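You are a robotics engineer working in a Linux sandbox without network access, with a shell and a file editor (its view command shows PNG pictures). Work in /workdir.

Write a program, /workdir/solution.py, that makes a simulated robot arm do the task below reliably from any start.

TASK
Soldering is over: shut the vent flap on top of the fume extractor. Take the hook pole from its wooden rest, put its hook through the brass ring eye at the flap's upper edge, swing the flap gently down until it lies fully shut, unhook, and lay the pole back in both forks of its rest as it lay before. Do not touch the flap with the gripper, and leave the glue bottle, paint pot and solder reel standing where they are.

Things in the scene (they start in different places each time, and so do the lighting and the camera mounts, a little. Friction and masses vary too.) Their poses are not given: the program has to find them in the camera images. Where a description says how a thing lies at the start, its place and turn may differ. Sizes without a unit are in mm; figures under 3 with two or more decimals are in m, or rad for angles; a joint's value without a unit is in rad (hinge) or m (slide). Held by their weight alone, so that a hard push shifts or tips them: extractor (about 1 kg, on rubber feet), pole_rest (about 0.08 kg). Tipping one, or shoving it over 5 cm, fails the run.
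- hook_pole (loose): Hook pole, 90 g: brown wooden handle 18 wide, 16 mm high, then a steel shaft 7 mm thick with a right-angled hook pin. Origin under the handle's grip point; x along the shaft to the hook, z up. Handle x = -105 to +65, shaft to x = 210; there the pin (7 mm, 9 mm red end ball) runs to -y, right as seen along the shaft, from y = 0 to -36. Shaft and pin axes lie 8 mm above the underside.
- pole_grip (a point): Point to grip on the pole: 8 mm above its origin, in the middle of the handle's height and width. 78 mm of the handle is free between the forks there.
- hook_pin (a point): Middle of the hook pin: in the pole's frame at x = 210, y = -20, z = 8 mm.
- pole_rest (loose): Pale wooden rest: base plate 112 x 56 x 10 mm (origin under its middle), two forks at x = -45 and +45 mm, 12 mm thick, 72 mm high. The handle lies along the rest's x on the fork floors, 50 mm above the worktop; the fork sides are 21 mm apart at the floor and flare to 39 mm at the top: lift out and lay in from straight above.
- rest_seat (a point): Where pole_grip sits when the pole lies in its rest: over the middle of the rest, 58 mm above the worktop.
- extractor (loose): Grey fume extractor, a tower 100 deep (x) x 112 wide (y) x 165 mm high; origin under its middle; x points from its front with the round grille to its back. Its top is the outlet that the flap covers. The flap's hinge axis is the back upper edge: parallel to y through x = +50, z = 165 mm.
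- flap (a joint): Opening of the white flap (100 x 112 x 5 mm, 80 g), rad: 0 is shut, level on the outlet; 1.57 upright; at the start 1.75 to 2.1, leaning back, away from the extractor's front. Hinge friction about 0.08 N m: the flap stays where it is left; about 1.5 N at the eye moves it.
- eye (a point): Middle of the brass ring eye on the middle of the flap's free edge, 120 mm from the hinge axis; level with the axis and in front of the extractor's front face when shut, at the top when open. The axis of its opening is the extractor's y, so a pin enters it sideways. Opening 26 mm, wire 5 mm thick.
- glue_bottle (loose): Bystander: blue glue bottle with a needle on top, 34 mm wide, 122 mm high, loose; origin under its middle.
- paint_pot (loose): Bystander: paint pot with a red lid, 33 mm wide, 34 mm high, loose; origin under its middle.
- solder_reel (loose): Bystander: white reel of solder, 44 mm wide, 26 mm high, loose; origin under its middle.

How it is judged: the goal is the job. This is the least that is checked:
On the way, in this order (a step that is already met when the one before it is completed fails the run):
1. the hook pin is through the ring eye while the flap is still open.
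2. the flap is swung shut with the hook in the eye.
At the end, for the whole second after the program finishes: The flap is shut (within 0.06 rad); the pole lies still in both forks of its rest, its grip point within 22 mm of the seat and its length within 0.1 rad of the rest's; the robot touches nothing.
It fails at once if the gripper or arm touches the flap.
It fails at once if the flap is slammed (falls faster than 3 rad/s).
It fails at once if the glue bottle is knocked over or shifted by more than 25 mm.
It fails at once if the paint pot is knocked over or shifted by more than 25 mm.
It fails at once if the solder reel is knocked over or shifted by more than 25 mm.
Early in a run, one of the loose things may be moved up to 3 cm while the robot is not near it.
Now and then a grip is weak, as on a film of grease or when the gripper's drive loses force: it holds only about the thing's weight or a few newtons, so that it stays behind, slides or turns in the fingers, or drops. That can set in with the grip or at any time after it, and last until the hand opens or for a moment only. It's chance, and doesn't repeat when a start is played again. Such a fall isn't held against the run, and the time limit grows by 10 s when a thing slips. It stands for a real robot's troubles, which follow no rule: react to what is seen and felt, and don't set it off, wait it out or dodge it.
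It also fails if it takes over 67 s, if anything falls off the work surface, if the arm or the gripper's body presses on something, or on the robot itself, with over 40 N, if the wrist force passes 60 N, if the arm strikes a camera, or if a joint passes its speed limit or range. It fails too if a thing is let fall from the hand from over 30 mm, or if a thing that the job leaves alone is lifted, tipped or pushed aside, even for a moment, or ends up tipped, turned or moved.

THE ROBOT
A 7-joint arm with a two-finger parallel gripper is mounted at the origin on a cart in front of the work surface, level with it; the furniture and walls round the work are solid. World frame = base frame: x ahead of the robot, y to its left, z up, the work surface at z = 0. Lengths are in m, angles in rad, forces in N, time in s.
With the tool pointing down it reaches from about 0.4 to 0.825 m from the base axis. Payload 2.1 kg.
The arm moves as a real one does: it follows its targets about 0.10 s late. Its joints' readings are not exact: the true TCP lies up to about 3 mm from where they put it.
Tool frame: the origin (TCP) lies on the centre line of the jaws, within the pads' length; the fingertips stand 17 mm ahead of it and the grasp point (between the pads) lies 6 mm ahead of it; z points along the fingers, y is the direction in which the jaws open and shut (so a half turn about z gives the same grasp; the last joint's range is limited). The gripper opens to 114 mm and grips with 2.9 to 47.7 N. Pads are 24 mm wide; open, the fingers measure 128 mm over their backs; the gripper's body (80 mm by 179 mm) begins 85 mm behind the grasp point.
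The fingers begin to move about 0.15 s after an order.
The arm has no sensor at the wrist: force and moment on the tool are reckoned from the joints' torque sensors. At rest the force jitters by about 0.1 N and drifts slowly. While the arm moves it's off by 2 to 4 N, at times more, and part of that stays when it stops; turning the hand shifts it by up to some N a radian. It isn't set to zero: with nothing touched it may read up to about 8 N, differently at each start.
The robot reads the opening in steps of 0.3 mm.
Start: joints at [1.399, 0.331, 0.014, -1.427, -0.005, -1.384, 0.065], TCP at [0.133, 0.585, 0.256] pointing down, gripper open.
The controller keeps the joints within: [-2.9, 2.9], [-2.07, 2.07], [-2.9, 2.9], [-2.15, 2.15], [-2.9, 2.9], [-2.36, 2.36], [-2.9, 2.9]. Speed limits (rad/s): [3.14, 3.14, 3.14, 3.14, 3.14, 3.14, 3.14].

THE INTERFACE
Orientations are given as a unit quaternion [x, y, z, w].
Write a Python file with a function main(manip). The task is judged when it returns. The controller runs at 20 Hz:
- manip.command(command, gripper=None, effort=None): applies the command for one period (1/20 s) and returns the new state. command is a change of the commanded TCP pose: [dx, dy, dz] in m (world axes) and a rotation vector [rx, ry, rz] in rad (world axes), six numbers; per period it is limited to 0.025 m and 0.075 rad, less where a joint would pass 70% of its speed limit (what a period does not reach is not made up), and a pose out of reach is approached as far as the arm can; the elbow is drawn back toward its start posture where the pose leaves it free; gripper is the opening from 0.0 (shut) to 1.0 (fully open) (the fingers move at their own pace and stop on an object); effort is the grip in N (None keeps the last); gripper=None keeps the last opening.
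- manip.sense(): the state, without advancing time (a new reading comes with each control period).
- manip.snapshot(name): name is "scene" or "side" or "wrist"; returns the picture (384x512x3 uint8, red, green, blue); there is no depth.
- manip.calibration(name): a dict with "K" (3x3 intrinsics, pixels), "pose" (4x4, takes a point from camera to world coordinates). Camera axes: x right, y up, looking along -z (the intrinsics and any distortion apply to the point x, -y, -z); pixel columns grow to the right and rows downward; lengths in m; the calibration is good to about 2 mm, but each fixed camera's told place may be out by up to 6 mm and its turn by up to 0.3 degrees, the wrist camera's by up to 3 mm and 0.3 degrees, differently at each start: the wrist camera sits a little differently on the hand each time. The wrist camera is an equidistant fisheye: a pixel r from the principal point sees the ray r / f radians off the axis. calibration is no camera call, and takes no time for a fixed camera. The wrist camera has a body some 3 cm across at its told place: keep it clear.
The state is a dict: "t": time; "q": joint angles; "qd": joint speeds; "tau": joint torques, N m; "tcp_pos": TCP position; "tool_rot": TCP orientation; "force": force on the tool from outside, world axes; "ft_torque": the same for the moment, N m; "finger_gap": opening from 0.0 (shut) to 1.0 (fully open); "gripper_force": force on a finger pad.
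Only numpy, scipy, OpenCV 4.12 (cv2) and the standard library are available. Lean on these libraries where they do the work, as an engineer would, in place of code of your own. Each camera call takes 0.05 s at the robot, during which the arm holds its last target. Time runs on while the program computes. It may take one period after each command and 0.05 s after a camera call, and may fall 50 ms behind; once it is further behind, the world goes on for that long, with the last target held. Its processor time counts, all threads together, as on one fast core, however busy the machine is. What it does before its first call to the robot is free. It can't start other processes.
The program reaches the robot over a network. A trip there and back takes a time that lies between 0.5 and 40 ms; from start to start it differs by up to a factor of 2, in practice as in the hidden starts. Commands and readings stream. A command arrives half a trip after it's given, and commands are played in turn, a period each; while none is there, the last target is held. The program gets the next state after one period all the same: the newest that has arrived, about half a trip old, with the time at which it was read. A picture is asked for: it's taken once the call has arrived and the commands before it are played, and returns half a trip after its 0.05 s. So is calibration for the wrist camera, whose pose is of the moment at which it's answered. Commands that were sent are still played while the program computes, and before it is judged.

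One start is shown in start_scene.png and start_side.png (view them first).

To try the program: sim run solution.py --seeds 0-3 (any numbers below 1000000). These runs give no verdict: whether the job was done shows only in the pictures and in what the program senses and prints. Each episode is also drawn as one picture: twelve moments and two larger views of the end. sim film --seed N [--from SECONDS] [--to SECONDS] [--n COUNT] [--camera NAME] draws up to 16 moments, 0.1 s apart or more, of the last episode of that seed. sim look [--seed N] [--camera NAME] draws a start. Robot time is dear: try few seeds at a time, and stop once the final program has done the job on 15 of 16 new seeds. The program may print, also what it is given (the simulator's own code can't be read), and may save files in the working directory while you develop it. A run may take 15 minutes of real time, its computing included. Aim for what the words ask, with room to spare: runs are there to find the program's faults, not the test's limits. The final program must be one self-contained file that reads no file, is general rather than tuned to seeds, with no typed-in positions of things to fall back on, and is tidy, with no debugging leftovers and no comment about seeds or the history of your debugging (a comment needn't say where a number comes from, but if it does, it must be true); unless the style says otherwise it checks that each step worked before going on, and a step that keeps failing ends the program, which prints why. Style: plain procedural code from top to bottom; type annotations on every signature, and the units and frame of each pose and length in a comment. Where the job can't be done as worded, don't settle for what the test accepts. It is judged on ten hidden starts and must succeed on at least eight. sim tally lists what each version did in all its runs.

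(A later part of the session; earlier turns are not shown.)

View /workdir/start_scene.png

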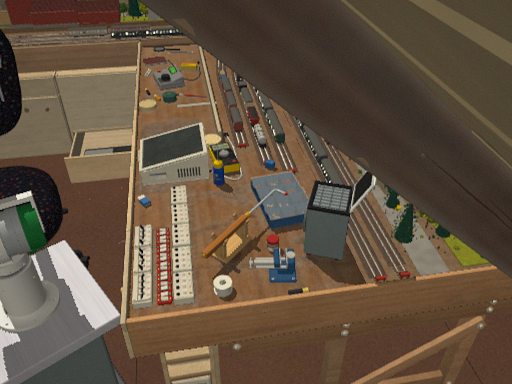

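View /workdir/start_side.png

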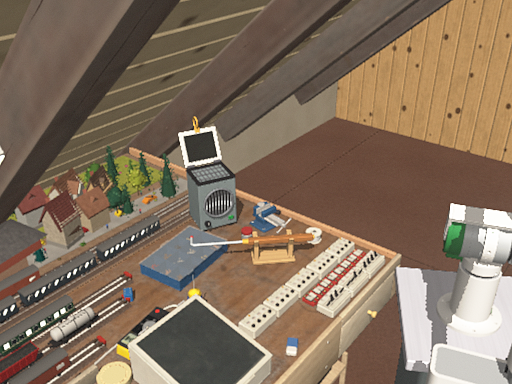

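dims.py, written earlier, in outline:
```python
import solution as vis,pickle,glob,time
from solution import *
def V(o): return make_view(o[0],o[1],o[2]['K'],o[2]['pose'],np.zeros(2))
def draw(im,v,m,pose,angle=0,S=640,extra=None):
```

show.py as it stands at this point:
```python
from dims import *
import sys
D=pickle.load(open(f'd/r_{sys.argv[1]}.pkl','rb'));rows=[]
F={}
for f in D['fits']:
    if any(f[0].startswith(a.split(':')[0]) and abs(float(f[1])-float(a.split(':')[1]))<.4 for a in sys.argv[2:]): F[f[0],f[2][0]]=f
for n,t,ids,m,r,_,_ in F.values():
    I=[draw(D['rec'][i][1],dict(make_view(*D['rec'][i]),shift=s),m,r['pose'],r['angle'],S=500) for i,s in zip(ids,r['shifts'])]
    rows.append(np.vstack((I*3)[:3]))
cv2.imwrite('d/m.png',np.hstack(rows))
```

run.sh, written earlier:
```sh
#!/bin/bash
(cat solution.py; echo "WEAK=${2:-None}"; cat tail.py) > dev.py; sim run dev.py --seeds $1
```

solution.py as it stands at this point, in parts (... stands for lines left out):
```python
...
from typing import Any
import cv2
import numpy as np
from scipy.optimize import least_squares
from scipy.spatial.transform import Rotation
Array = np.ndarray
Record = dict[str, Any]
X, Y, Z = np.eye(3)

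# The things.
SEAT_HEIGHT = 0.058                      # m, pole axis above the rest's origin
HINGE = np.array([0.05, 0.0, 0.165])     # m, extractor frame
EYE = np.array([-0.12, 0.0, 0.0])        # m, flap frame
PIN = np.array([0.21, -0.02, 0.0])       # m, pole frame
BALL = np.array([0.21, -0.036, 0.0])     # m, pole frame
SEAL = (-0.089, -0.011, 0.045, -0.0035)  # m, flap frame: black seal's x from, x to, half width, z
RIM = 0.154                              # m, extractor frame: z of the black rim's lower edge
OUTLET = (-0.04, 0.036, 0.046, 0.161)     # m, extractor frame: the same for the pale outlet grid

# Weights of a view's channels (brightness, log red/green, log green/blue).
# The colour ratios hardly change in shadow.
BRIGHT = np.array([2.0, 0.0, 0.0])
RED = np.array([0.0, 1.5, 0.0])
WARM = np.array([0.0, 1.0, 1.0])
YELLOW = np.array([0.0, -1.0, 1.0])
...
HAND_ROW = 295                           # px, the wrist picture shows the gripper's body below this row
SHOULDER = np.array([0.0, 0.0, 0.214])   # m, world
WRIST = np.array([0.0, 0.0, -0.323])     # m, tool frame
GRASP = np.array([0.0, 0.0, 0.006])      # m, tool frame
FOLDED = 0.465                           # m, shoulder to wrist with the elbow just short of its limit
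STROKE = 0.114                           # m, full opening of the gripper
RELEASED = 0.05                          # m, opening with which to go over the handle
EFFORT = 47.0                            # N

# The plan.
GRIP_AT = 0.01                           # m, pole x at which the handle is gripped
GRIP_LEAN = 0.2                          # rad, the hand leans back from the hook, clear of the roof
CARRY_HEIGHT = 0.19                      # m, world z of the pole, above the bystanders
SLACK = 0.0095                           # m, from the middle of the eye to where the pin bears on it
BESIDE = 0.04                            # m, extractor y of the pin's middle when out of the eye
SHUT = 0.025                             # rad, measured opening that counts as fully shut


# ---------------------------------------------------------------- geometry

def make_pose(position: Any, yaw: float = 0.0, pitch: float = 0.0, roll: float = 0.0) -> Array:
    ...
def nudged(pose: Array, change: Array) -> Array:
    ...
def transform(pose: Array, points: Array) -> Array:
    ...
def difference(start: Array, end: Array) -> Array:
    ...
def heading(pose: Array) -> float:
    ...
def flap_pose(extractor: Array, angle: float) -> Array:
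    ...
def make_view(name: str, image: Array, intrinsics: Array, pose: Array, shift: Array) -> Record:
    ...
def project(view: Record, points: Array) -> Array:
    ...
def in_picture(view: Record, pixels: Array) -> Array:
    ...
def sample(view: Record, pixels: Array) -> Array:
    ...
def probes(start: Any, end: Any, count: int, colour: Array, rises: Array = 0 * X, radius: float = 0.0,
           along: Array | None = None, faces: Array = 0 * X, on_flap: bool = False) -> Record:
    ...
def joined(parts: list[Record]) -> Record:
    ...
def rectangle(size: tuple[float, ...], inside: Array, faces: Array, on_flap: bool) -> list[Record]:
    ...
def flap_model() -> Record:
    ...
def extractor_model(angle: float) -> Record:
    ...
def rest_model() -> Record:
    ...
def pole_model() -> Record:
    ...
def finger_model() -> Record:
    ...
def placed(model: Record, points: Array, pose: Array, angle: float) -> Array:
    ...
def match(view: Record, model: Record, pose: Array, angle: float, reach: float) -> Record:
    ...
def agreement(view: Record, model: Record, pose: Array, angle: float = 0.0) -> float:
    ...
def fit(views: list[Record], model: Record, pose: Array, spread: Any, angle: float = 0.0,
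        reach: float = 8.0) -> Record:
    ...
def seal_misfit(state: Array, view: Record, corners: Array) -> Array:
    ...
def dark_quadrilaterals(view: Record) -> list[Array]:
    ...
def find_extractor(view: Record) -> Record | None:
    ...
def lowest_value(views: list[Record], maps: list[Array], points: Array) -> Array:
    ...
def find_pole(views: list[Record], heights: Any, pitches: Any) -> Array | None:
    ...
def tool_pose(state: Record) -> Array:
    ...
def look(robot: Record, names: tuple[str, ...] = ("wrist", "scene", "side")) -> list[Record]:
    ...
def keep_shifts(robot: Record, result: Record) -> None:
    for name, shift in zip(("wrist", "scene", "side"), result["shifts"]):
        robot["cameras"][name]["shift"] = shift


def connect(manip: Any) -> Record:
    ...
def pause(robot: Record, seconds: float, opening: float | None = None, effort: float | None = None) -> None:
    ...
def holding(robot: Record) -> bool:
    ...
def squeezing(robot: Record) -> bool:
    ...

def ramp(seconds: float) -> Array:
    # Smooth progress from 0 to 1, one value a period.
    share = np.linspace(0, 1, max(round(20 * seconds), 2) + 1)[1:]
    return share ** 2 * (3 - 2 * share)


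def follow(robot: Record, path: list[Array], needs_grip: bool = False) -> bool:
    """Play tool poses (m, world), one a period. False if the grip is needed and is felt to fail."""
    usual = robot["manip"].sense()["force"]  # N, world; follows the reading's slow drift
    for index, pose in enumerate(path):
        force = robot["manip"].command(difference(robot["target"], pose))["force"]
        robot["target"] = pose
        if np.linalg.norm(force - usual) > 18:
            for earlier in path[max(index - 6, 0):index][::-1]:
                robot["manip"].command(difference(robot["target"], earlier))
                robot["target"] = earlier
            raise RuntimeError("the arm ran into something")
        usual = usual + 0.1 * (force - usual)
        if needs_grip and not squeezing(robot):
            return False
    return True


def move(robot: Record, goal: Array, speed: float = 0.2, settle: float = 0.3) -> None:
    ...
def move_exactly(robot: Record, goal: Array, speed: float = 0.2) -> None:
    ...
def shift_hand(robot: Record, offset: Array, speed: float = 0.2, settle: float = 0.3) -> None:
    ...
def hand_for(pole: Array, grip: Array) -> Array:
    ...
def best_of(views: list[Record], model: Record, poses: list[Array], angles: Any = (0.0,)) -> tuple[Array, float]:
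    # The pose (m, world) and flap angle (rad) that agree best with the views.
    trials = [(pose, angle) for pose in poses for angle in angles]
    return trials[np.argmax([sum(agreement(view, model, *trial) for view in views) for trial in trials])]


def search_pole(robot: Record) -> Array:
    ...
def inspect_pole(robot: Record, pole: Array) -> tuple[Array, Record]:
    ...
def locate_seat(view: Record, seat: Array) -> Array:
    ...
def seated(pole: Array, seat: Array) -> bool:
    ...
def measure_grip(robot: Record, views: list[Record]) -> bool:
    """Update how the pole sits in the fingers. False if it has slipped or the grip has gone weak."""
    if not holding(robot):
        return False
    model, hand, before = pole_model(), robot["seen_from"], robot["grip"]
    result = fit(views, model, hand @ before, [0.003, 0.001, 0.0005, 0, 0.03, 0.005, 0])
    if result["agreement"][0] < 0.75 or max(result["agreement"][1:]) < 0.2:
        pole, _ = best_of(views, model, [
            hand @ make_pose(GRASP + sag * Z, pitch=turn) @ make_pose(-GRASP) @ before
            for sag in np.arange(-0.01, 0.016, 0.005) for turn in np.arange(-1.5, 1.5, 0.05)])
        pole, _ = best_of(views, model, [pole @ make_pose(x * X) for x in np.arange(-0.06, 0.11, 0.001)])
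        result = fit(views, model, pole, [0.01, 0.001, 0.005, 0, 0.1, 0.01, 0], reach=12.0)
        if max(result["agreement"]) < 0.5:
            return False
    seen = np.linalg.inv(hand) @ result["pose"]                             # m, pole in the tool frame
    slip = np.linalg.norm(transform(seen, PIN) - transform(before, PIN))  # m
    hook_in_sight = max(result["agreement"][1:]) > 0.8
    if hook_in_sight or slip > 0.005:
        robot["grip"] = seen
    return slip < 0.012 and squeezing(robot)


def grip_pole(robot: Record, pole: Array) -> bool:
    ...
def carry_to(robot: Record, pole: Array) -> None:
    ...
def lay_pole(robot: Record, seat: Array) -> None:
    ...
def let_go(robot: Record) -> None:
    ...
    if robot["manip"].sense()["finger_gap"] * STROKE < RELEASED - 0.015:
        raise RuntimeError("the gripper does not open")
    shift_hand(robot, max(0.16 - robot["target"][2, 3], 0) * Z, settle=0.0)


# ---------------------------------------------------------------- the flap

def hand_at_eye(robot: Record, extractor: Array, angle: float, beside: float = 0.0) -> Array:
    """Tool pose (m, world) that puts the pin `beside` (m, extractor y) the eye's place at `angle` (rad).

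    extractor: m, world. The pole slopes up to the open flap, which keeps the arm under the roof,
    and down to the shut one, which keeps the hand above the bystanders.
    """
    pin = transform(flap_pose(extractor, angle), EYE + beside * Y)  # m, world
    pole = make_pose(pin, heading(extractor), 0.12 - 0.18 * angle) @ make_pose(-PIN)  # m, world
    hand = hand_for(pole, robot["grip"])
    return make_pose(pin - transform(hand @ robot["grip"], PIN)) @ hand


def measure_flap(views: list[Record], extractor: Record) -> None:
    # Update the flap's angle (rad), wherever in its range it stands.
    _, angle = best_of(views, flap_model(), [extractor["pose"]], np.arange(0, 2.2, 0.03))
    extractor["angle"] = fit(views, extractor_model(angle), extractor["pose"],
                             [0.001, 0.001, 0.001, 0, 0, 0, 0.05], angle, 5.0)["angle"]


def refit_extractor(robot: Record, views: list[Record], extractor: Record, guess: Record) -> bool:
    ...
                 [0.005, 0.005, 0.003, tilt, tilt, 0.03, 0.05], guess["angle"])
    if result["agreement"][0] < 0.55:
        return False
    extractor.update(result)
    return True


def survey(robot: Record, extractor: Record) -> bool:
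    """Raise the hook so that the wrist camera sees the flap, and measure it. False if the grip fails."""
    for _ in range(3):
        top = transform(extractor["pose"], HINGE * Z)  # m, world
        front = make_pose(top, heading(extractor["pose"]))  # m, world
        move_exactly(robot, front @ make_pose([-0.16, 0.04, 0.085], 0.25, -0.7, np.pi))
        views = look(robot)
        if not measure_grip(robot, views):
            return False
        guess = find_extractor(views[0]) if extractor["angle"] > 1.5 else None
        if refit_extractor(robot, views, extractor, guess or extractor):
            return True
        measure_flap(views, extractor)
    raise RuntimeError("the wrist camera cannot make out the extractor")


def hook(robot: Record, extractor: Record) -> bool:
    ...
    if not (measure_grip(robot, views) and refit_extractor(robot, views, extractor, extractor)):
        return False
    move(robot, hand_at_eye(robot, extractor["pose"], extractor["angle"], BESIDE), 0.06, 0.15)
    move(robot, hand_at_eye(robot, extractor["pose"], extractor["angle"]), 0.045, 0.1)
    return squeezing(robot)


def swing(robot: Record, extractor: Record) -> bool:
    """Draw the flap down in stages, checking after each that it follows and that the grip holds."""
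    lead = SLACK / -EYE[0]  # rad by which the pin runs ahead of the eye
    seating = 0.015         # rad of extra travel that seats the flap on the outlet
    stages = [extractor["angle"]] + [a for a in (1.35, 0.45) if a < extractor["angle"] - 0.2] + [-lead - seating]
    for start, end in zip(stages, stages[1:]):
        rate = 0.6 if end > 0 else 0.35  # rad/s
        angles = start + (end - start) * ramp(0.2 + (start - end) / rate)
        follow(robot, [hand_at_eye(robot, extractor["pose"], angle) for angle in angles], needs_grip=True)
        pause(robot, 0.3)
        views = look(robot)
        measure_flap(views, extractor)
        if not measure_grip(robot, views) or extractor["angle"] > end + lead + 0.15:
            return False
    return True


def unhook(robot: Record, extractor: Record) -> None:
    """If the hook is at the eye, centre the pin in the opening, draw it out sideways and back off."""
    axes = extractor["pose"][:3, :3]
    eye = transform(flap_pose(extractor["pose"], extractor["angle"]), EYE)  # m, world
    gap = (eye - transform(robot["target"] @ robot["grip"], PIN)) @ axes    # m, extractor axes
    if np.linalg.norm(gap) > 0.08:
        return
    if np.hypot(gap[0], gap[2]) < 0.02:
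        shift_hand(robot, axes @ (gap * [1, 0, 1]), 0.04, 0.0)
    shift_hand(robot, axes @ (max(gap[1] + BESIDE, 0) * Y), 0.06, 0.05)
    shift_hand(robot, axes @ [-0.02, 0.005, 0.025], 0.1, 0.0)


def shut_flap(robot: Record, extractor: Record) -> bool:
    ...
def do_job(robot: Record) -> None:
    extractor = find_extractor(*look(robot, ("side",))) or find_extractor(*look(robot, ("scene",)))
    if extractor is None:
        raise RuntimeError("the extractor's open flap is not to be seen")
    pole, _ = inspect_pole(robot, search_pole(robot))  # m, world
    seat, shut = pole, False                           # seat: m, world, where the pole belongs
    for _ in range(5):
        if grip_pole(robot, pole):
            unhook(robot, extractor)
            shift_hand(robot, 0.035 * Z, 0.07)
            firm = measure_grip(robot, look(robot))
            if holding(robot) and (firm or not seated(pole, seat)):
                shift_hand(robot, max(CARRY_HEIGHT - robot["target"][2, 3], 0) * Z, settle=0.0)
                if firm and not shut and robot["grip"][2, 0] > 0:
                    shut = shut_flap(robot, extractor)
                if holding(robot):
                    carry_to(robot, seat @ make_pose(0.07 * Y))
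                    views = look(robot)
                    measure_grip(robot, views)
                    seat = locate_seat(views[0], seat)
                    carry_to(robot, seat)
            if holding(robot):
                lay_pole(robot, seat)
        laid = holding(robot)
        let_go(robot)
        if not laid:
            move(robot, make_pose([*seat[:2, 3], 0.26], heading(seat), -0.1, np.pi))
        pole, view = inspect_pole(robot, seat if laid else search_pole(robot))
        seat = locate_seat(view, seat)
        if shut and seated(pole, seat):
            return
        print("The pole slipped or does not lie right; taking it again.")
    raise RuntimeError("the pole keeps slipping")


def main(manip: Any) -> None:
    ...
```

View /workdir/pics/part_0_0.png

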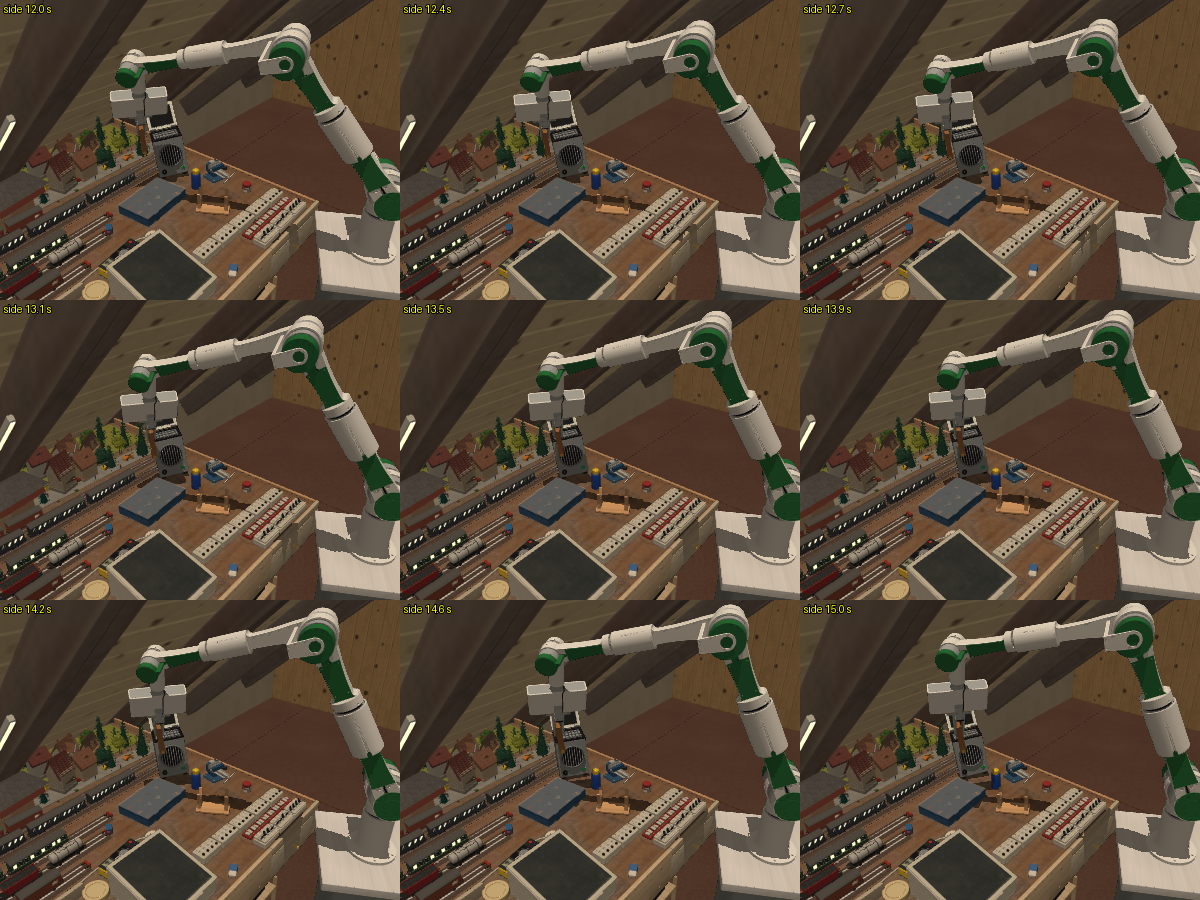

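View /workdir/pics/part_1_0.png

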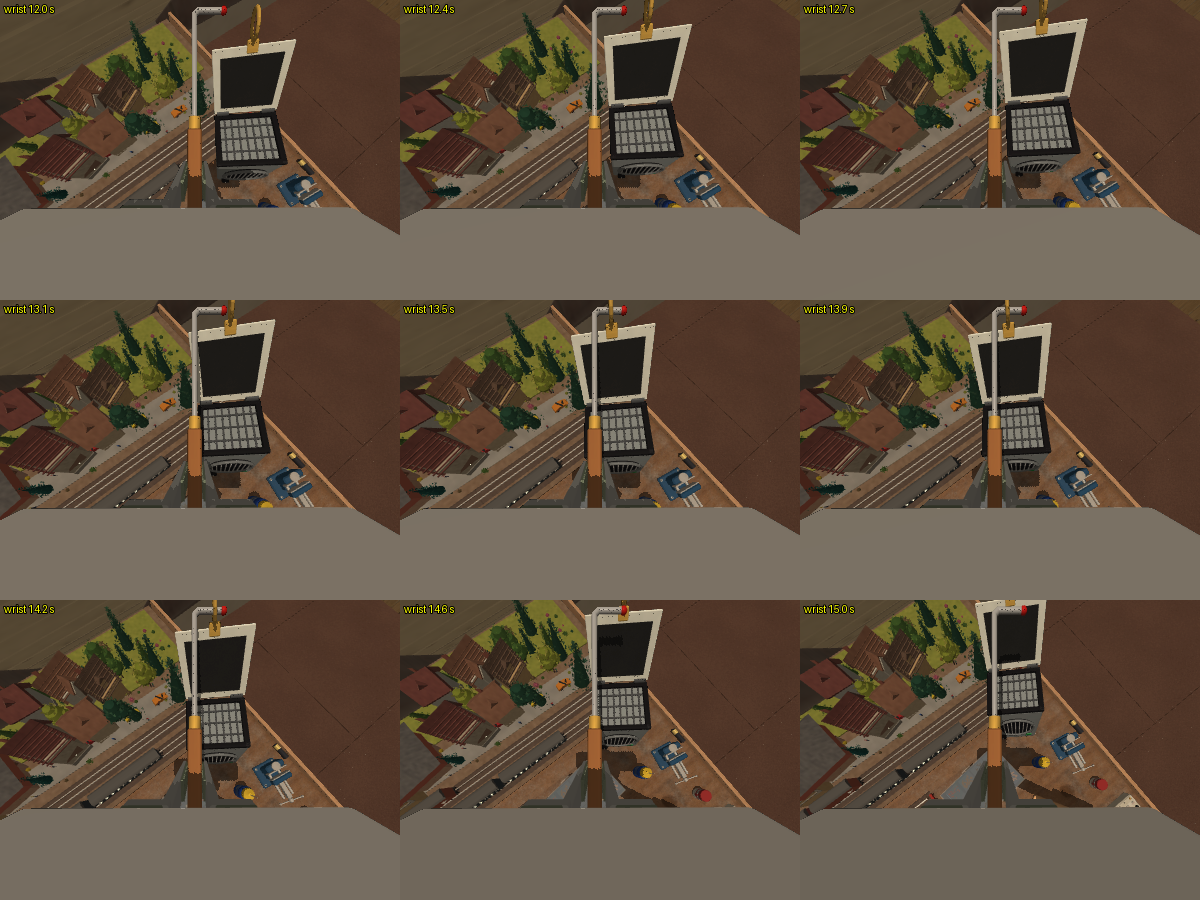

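```bash
cd /workdir; sim film --seed 0 --from 13.2 --to 14.7 --n 16 --camera wrist; sim film --seed 1 --from 13.2 --to 14.7 --n 16 --camera wrist; python3 -c "
import cv2,numpy as np
R=[]
for f in ('part_2_0','part_3_1'):
  a=cv2.imread(f'pics/{f}.png');print(a.shape);h,w=a.shape[0]//4,a.shape[1]//4
  I=[cv2.resize(a[r*h:r*h+h//3,c*w+w*42//100:c*w+w*67//100],(250,250),interpolation=cv2.INTER_CUBIC) for r in range(4) for c in range(4)]
  R+=[np.hstack(I[:8]),np.hstack(I[8:])]
cv2.imwrite('d/m.png',cv2.convertScaleAbs(np.vstack(R),alpha=1.4))"
```

View /workdir/d/m.png

```text
picture: /workdir/pics/part_2_0.png
picture: /workdir/pics/part_3_1.png
(900, 1200, 3)
(900, 1200, 3)
```

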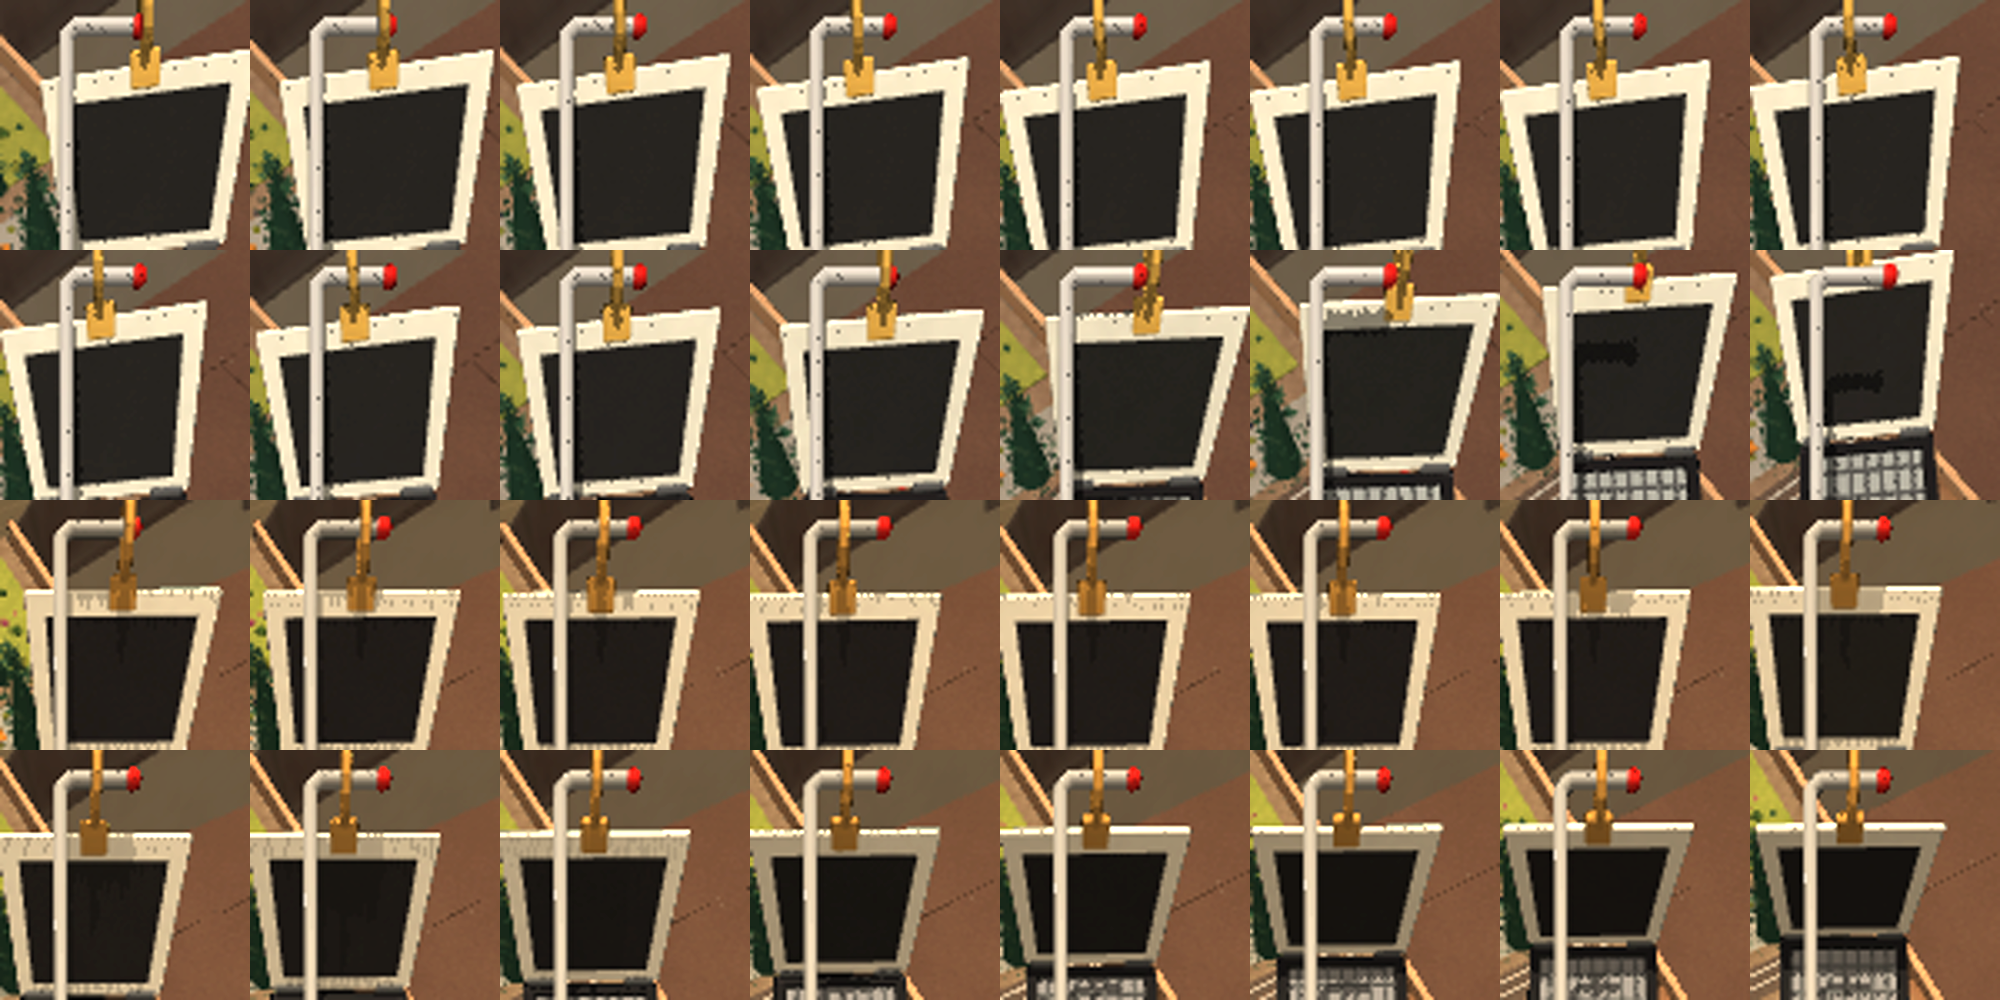

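```bash
cd /workdir; cat > cal.py <<'E'
from dims import *
runs=[]
for n in (337369,342448,319401,326386):
    D=pickle.load(open(f'd/r_{n}.pkl','rb'));F=[f for f in D['fits'] if f[0]=='refit_extractor'][:2]
    runs.append([(make_view(*D['rec'][f[2][0]]),f[4]) for f in F])
def setd(d):
    vis.SEAL=tuple(d[:4]);vis.OUTLET=tuple(d[4:8]);vis.RIM=d[8];return extractor_model(2)
d0=np.r_[SEAL,OUTLET,RIM];m=setd(d0)
M=[[match(v,m,r['pose'],r['angle'],4) for v,r in R] for R in runs]
def res(p):
    m=setd(p[:9]);o=[(p[:9]-d0)/.01]
    for R,Ms,q in zip(runs,M,p[9:].reshape(-1,11)):
        T=make_pose(q[:3],q[3]);o+=[q[5:8]/.001,q[8:]/.003,[q[2]/.002]]
        for (v,r),f in zip(R,Ms):
            o.append(((project(dict(v,pose=nudged(v['pose'],q[5:])),placed(m,m['point'],T,q[4]))-f['target'])*f['normal']).sum(1)*f['weight'])
    return np.concatenate(o)
p0=np.r_[d0,np.concatenate([np.r_[eul(R[1][1]['pose'])[:4],R[1][1]['angle'],np.zeros(6)] for R in runs])]
f=least_squares(res,p0,loss='soft_l1',x_scale=.001);print(f.x[:9]);print(f.x[9:].reshape(-1,11),np.median(np.abs(f.fun[f.fun!=0])))
for q in f.x[9:].reshape(-1,11):print(transform(flap_pose(make_pose(q[:3],q[3]),q[4]),EYE))
E
python3 cal.py; python3 show.py 342448 refit:21.9 measure_flap:16.5 measure_flap:18.8 locate:23.7
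```

View /workdir/d/m.png

```text
[-0.0878 -0.0117  0.0441 -0.0026 -0.0392  0.0392  0.0457  0.1581  0.1553]
[[ 0.6705 -0.321   0.0017 -1.0035  2.07   -0.0002 -0.0003 -0.      0.0014 -0.0002 -0.0009]
 [ 0.6676 -0.3143  0.0018 -1.141   1.9614 -0.0006  0.      0.0003 -0.0002  0.0022  0.0007]
 [ 0.6642 -0.3207  0.0005 -0.9639  1.7883  0.0004 -0.0005 -0.0005 -0.0003 -0.004  -0.0016]
 [ 0.6696 -0.3184  0.0013 -0.8257  2.0468 -0.0002 -0.0007  0.0001  0.0011 -0.0022 -0.0041]] 0.19966079310950224
[ 0.7283 -0.4116  0.2721]
[ 0.7074 -0.4013  0.2778]
[ 0.7075 -0.383   0.2827]
[ 0.7408 -0.3955  0.2729]
```

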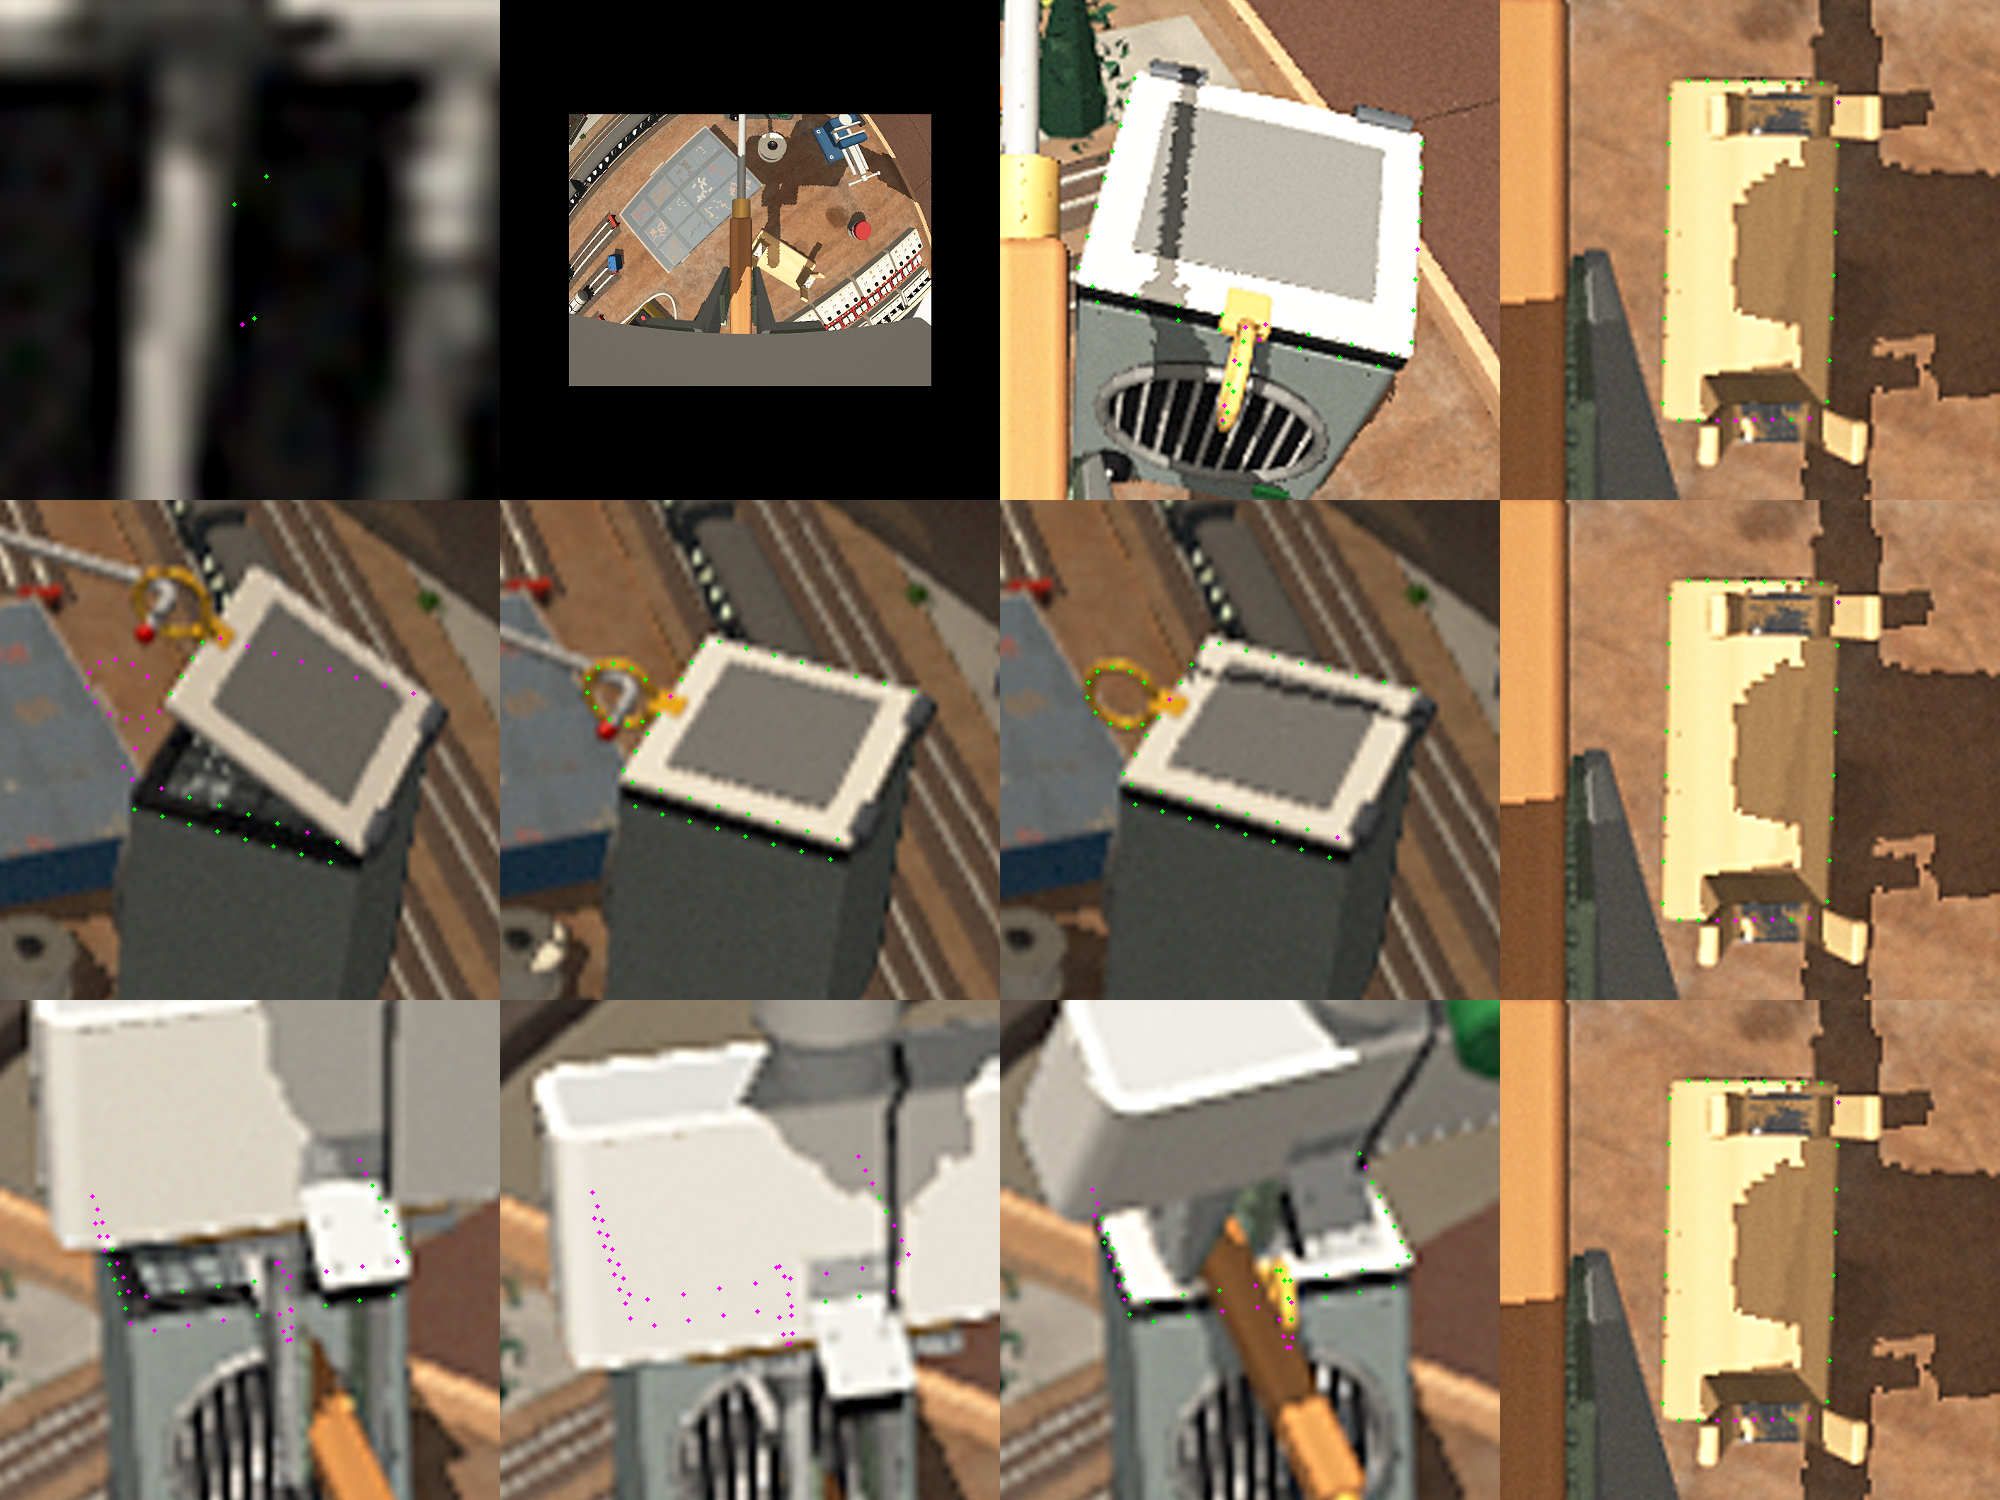

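```bash
cd /workdir; python3 - <<'E'
s=open('solution.py').read()
def rp(a,b):
    global s
    assert a in s,a
    s=s.replace(a,b)
rp("SEAL = (-0.089, -0.011, 0.045, -0.0035)","SEAL = (-0.088, -0.012, 0.044, -0.0027)")
rp("RIM = 0.154 ","RIM = 0.155 ")
rp("OUTLET = (-0.04, 0.036, 0.046, 0.161)     #","OUTLET = (-0.039, 0.039, 0.0455, 0.158)  #")
rp('''    for name, shift in zip(("wrist", "scene", "side"), result["shifts"]):
        robot["cameras"][name]["shift"] = shift''','''    for name, shift, share in zip(("wrist", "scene", "side"), result["shifts"], result["agreement"]):
        if share > 0.5:
            robot["cameras"][name]["shift"] = shift''')
rp('''    return trials[np.argmax([sum(agreement(view, model, *trial) for view in views) for trial in trials])]''','''    scores = [sum(agreement(view, model, *trial) ** 2 for view in views) for trial in trials]
    return trials[np.argmax(scores)]''')
rp("slip > 0.005","slip > 0.008")
rp("[0.003, 0.001, 0.0005, 0, 0.03, 0.005, 0]","[0.003, 0.001, 0.0005, 0, 0.02, 0.005, 0]")
a=s.index("def measure_flap");b=s.index("def survey")
s=s[:a]+'''def righted(extractor: Array, share: float) -> Array:
    # The extractor's pose (m, world) when it has rocked back by `share` of its tilt.
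    return nudged(extractor, np.r_[0, 0, 0, share * np.cross(Z, extractor[2, :3])])


def stances(extractor: Array) -> list[Array]:
    """The poses (m, world) that the extractor may take, from the present one to the firm one.

    With a foot unsupported it leans back, and a pull at the eye rocks it level.
    """
    if np.arccos(min(extractor[2, 2], 1.0)) < 0.04:
        return [extractor]
    return [righted(extractor, share) for share in np.linspace(0, 1, 6)]


def measure_flap(views: list[Record], extractor: Record) -> None:
    # Update the flap's angle (rad), wherever in its range it stands, and the extractor's stance.
    pose, angle = best_of(views, flap_model(), extractor["stances"], np.arange(0, 2.2, 0.03))
    tilt = 0.01 if len(extractor["stances"]) > 1 else 0.0  # rad
    extractor.update(fit(views, extractor_model(angle), pose, [0.001, 0.001, 0.001, tilt, tilt, 0, 0.05], angle))


def refit_extractor(robot: Record, views: list[Record], extractor: Record, guess: Record) -> bool:
    # Update the extractor's pose (m, world) and flap angle (rad), if the wrist view bears them out.
    wide_open = guess["angle"] > 1.2
    tilt = 0.03 if wide_open or len(extractor["stances"]) > 1 else 0.003  # rad
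    result = fit(views, extractor_model(guess["angle"]), guess["pose"],
                 [0.005, 0.005, 0.003, tilt, tilt, 0.03, 0.05], guess["angle"])
    if result["agreement"][0] < 0.55:
        return False
    extractor.update(result)
    keep_shifts(robot, result)
    if wide_open or len(extractor["stances"]) == 1:
        extractor["stances"] = stances(result["pose"])
    return True


'''+s[b:]
rp('''    stages = [extractor''','''    depth = -0.002          # m, extractor y: the ring rides a little nearer the shaft than the ball
    leaning, firm = extractor["pose"], extractor["stances"][-1]  # m, world
    if len(stances(leaning)) > 1:
        follow(robot, [hand_at_eye(robot, righted(leaning, share), extractor["angle"] - share * lead, share * depth)
                       for share in ramp(2.0)], needs_grip=True)
        extractor["angle"] -= lead
    stages = [extractor''')
rp('''hand_at_eye(robot, extractor["pose"], angle) for angle in angles]''','''hand_at_eye(robot, firm, angle, depth) for angle in angles]''')
rp('''    pole, _ = inspect_pole(robot, search''','''    extractor["stances"] = [extractor["pose"]]
    pole, _ = inspect_pole(robot, search''')
rp('''    for index, pose in enumerate(path):
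''','''    for index, pose in enumerate(path):
        if needs_grip and not squeezing(robot):
            return
''')
rp('''        if needs_grip and not squeezing(robot):
            return False
    return True
''','')
rp('''needs_grip: bool = False) -> bool:
    """Play tool poses (m, world), one a period. False if the grip is needed and is felt to fail."""''','''needs_grip: bool = False) -> bool:
    """Play tool poses (m, world), one a period. False if the grip is needed and is felt to fail."""''')
rp('''not squeezing(robot):
            return
''','''not squeezing(robot):
            return False
''')
rp('''        usual = usual + 0.1 * (force - usual)
''','''        usual = usual + 0.1 * (force - usual)
    return True
''')
a=s.index("def swing");b=s.index("def unhook")
s=s[:a]+'''def swing(robot: Record, extractor: Record) -> bool:
    """Draw the flap down in stages, checking after each that it follows and that the grip holds."""
    lead = SLACK / -EYE[0]  # rad by which the pin runs ahead of the eye
    seating = 0.02          # rad of extra travel that seats the flap on the outlet
    stance, start, path = extractor["pose"], extractor["angle"], []  # stance and path: m, world
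    if len(stances(stance)) > 1:
        path = [hand_at_eye(robot, righted(stance, share), start - share * lead) for share in ramp(2.0)]
        stance, start = righted(stance, 1.0), start - lead
    for end in [angle for angle in (1.35, 0.45) if angle < start - 0.2] + [-lead - seating]:  # rad
        rate = 0.55 if end > 0 else 0.3  # rad/s
        angles = start + (end - start) * ramp(0.3 + (start - end) / rate)
        path += [hand_at_eye(robot, stance, angle) for angle in angles]
        finished = follow(robot, path, needs_grip=True)
        pause(robot, 0.3)
        views = look(robot)
        measure_flap(views, extractor)
        if not (measure_grip(robot, views) and finished and extractor["angle"] < end + lead + 0.2):
            return False
        start, path = end, []
    return True


'''+s[b:]
rp("angle: float, beside: float = 0.0)","angle: float, beside: float = THROUGH)")
rp("BESIDE = 0.04 ","THROUGH = -0.002                         # m, extractor y of the pin's middle when in the eye\nBESIDE = 0.04 ")
rp('''    shift_hand(robot, axes @ (max(gap[1] + BESIDE, 0) * Y), 0.06, 0.05)''','''    sway = 0.025 if len(extractor["stances"]) > 1 else 0.0  # m, the eye may rock after the pin
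    shift_hand(robot, axes @ (max(gap[1] + BESIDE + sway, 0) * Y), 0.06, 0.05)''')
open('solution.py','w').write(s)
E
./run.sh 0; ./run.sh 9
```

```text
seed 0: ran (47.63 s, 1.49 s of it while the program computed)
  peaks (forces smoothed over 0.04 s; joint_speed as a share of its limit): {'wrist_N': 4.38, 'joint_speed': 0.57}
  printed:
      0.2 search_pole [ 0.4869 -0.1023  0.057   0.0224  0.      0.    ]
      3.9 inspect_pole [ 0.4889 -0.1063  0.0567  0.0365  0.      0.    ] [0.95 0.93 0.95]
      5.9 grip_pole True    pin [197.4  18.8  45.2] o [-8.5 -0.8  3.6] [ 0.12  0.29 -0.33 -2.01  0.22 -0.67 -0.38]
      6.9 measure_grip False pin [197.4  18.8  45.2] o [-8.5 -0.8  3.6] [0.95 0.93 0.95] 0.0
      9.2 search_pole [ 0.4864 -0.1071  0.0572  0.0238  0.      0.    ]
     10.6 inspect_pole [ 0.487  -0.1058  0.0567  0.0383  0.      0.    ] [0.93 0.96 0.93]
     10.6 locate_seat True [-0.0017 -0.0003 -0.0036] [0.78]
    The pole slipped or does not lie right; taking it again.
     12.6 grip_pole True    pin [195.8  19.6  47.3] o [-10.   -0.2   5.1] [-0.02  0.25 -0.16 -2.04  0.13 -0.67 -0.3 ]
     13.6 measure_grip True pin [196.3  19.8  45.3] o [-9.9  0.2  5.2] [1.   0.77 0.88] 47.0
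     16.4 measure_grip True pin [196.3  19.8  45.3] o [-9.9  0.2  5.2] [1.   0.47 0.6 ] 47.0
     16.4 refit_extractor True [ 0.6769 -0.3111  0.0038 -1.163   0.155  -0.1221] 2.026 eye [ 0.7643 -0.4295  0.2554] [0.99 0.59 0.43]
     17.9 measure_grip True pin [196.3  19.8  45.3] o [-9.9  0.2  5.2] [1.   0.25 0.4 ] 47.0
     17.9 refit_extractor True [ 0.6773 -0.3115  0.0033 -1.1711  0.1529 -0.122 ] 2.025 eye [ 0.7634 -0.4301  0.2553] [0.99 0.62 0.75]
     23.9 measure_flap 1.388 [0.91 0.56 0.59]
     23.9 measure_grip True pin [196.3  19.8  45.3] o [-9.9  0.2  5.2] [0.84 0.78 0.49] 47.0
     26.7 measure_flap 0.541 [0.   0.98 0.19]
     26.7 measure_grip True pin [195.7  20.1  48.5] o [-9.8  0.3  5.2] [1.   0.89 0.51] 47.0
     29.8 measure_flap 0.044 [0.   0.96 0.22]
     29.8 measure_grip True pin [195.7  20.1  48.5] o [-9.8  0.3  5.2] [1.   0.85 0.65] 47.0
     33.7 measure_grip True pin [195.7  20.1  48.5] o [-9.8  0.3  5.2] [1.   0.49 0.55] 47.0
     33.7 refit_extractor True [ 0.6771 -0.3098  0.0019 -1.1581  0.0167  0.0037] 0.026 eye [ 0.6496 -0.2485  0.1712] [0.86 0.98 0.89]
     35.5 measure_grip True pin [195.7  20.1  48.9] o [-9.8  0.3  5.3] [0.97 0.93 0.68] 47.0
     35.5 refit_extractor False [ 0.675  -0.3094  0.0006 -1.1691  0.004   0.0125] 0.036 eye [ 0.646  -0.2465  0.1702] [0.   0.98 0.26]
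    Hooking or swinging did not go as planned.
     38.1 measure_grip True pin [195.7  20.1  48.9] o [-9.8  0.3  5.3] [1.   0.49 0.58] 47.0
     38.1 refit_extractor True [ 0.6761 -0.3081  0.0023 -1.1591  0.0257  0.0004] 0.025 eye [ 0.6498 -0.248   0.172 ] [0.81 0.98 0.9 ]
     40.2 measure_grip True pin [196.1  19.9  46.7] o [-9.8  0.2  5.3] [0.97 0.83 0.92] 47.0
     40.2 locate_seat True [-0.0019  0.0002  0.0027] [0.78]
     42.5 measure_grip True pin [196.3  19.7  45.2] o [-10.    0.2   5.3] [1.   0.75 0.89] 47.0
     46.3 inspect_pole [ 0.4886 -0.1077  0.0566  0.0338  0.      0.    ] [1.   0.91 0.95]
     46.3 locate_seat True [-0.0022 -0.0004  0.0015] [0.66]
    Done: the flap is shut and the pole lies in its rest.
    roof 0.088 q4 -2.04 dF 5.3 file 319787
seed 0 drawn, picture: /workdir/pics/film_19_0.png
1 run
seed 9: ran (36.22 s, 1.3 s of it while the program computed)
  peaks (forces smoothed over 0.04 s; joint_speed as a share of its limit): {'wrist_N': 7.63, 'joint_speed': 0.32}
  printed:
      0.2 search_pole [ 0.527   0.0225  0.0569 -0.2819  0.      0.    ]
      3.7 inspect_pole [ 0.5287  0.0112  0.0571 -0.2784  0.      0.    ] [0.99 0.95 0.95]
      5.7 grip_pole True    pin [196.9  19.   44.8] o [-8.9 -1.1  3.3] [ 0.37  0.33 -0.28 -1.96  0.02 -0.68  0.38]
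      6.6 measure_grip True pin [196.3  21.   42.3] o [-9.9  0.1  3.2] [0.89 0.82 0.89] 47.0
      9.0 measure_grip True pin [196.3  21.   42.3] o [-9.9  0.1  3.2] [0.93 0.53 0.76] 47.0
      9.0 refit_extractor True [ 0.684  -0.3064  0.004  -0.8902  0.147  -0.1207] 2.004 eye [ 0.7972 -0.3937  0.2583] [0.99 0.56 0.71]
     10.9 measure_grip True pin [196.3  21.   42.3] o [-9.9  0.1  3.2] [0.93 0.3  0.43] 47.0
     10.9 refit_extractor True [ 0.6842 -0.3075  0.0041 -0.8971  0.145  -0.1203] 2.0 eye [ 0.7962 -0.395   0.2589] [0.98 0.55 0.41]
     16.7 measure_flap 1.398 [0.84 0.7  0.7 ]
     16.7 measure_grip True pin [196.3  21.   42.3] o [-9.9  0.1  3.2] [0.87 0.71 0.51] 47.0
     19.6 measure_flap 0.555 [0.   1.   0.46]
     19.6 measure_grip True pin [196.1  20.8  43. ] o [-10.    0.2   3.3] [1.   0.87 0.66] 47.0
     22.6 measure_flap 0.012 [0.   0.84 0.45]
     22.6 measure_grip True pin [196.2  20.8  42.7] o [-10.    0.3   3.4] [1.   0.87 0.7 ] 47.0
     26.5 measure_grip True pin [196.2  20.8  42.7] o [-10.    0.3   3.4] [0.97 0.54 0.72] 47.0
     26.5 refit_extractor True [ 0.6844 -0.3066  0.0027 -0.8845  0.006   0.0043] 0.01 eye [ 0.6401 -0.2537  0.1694] [0.9  0.82 0.81]
     28.8 measure_grip True pin [196.2  20.7  43.3] o [-10.    0.3   3.4] [1.   0.89 0.82] 47.0
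     28.8 locate_seat True [-0.0025 -0.0012 -0.0104] [0.66]
     31.1 measure_grip True pin [196.2  20.9  42.7] o [-10.    0.1   3.5] [0.85 0.81 0.87] 47.0
     34.9 inspect_pole [ 0.5306  0.01    0.0575 -0.2772  0.      0.    ] [0.93 0.95 0.95]
     34.9 locate_seat True [-0.0025 -0.0001  0.0069] [0.61]
    Done: the flap is shut and the pole lies in its rest.
    roof 0.115 q4 -1.98 dF 7.2 file 338562
seed 9 drawn, picture: /workdir/pics/film_20_9.png
1 run
```

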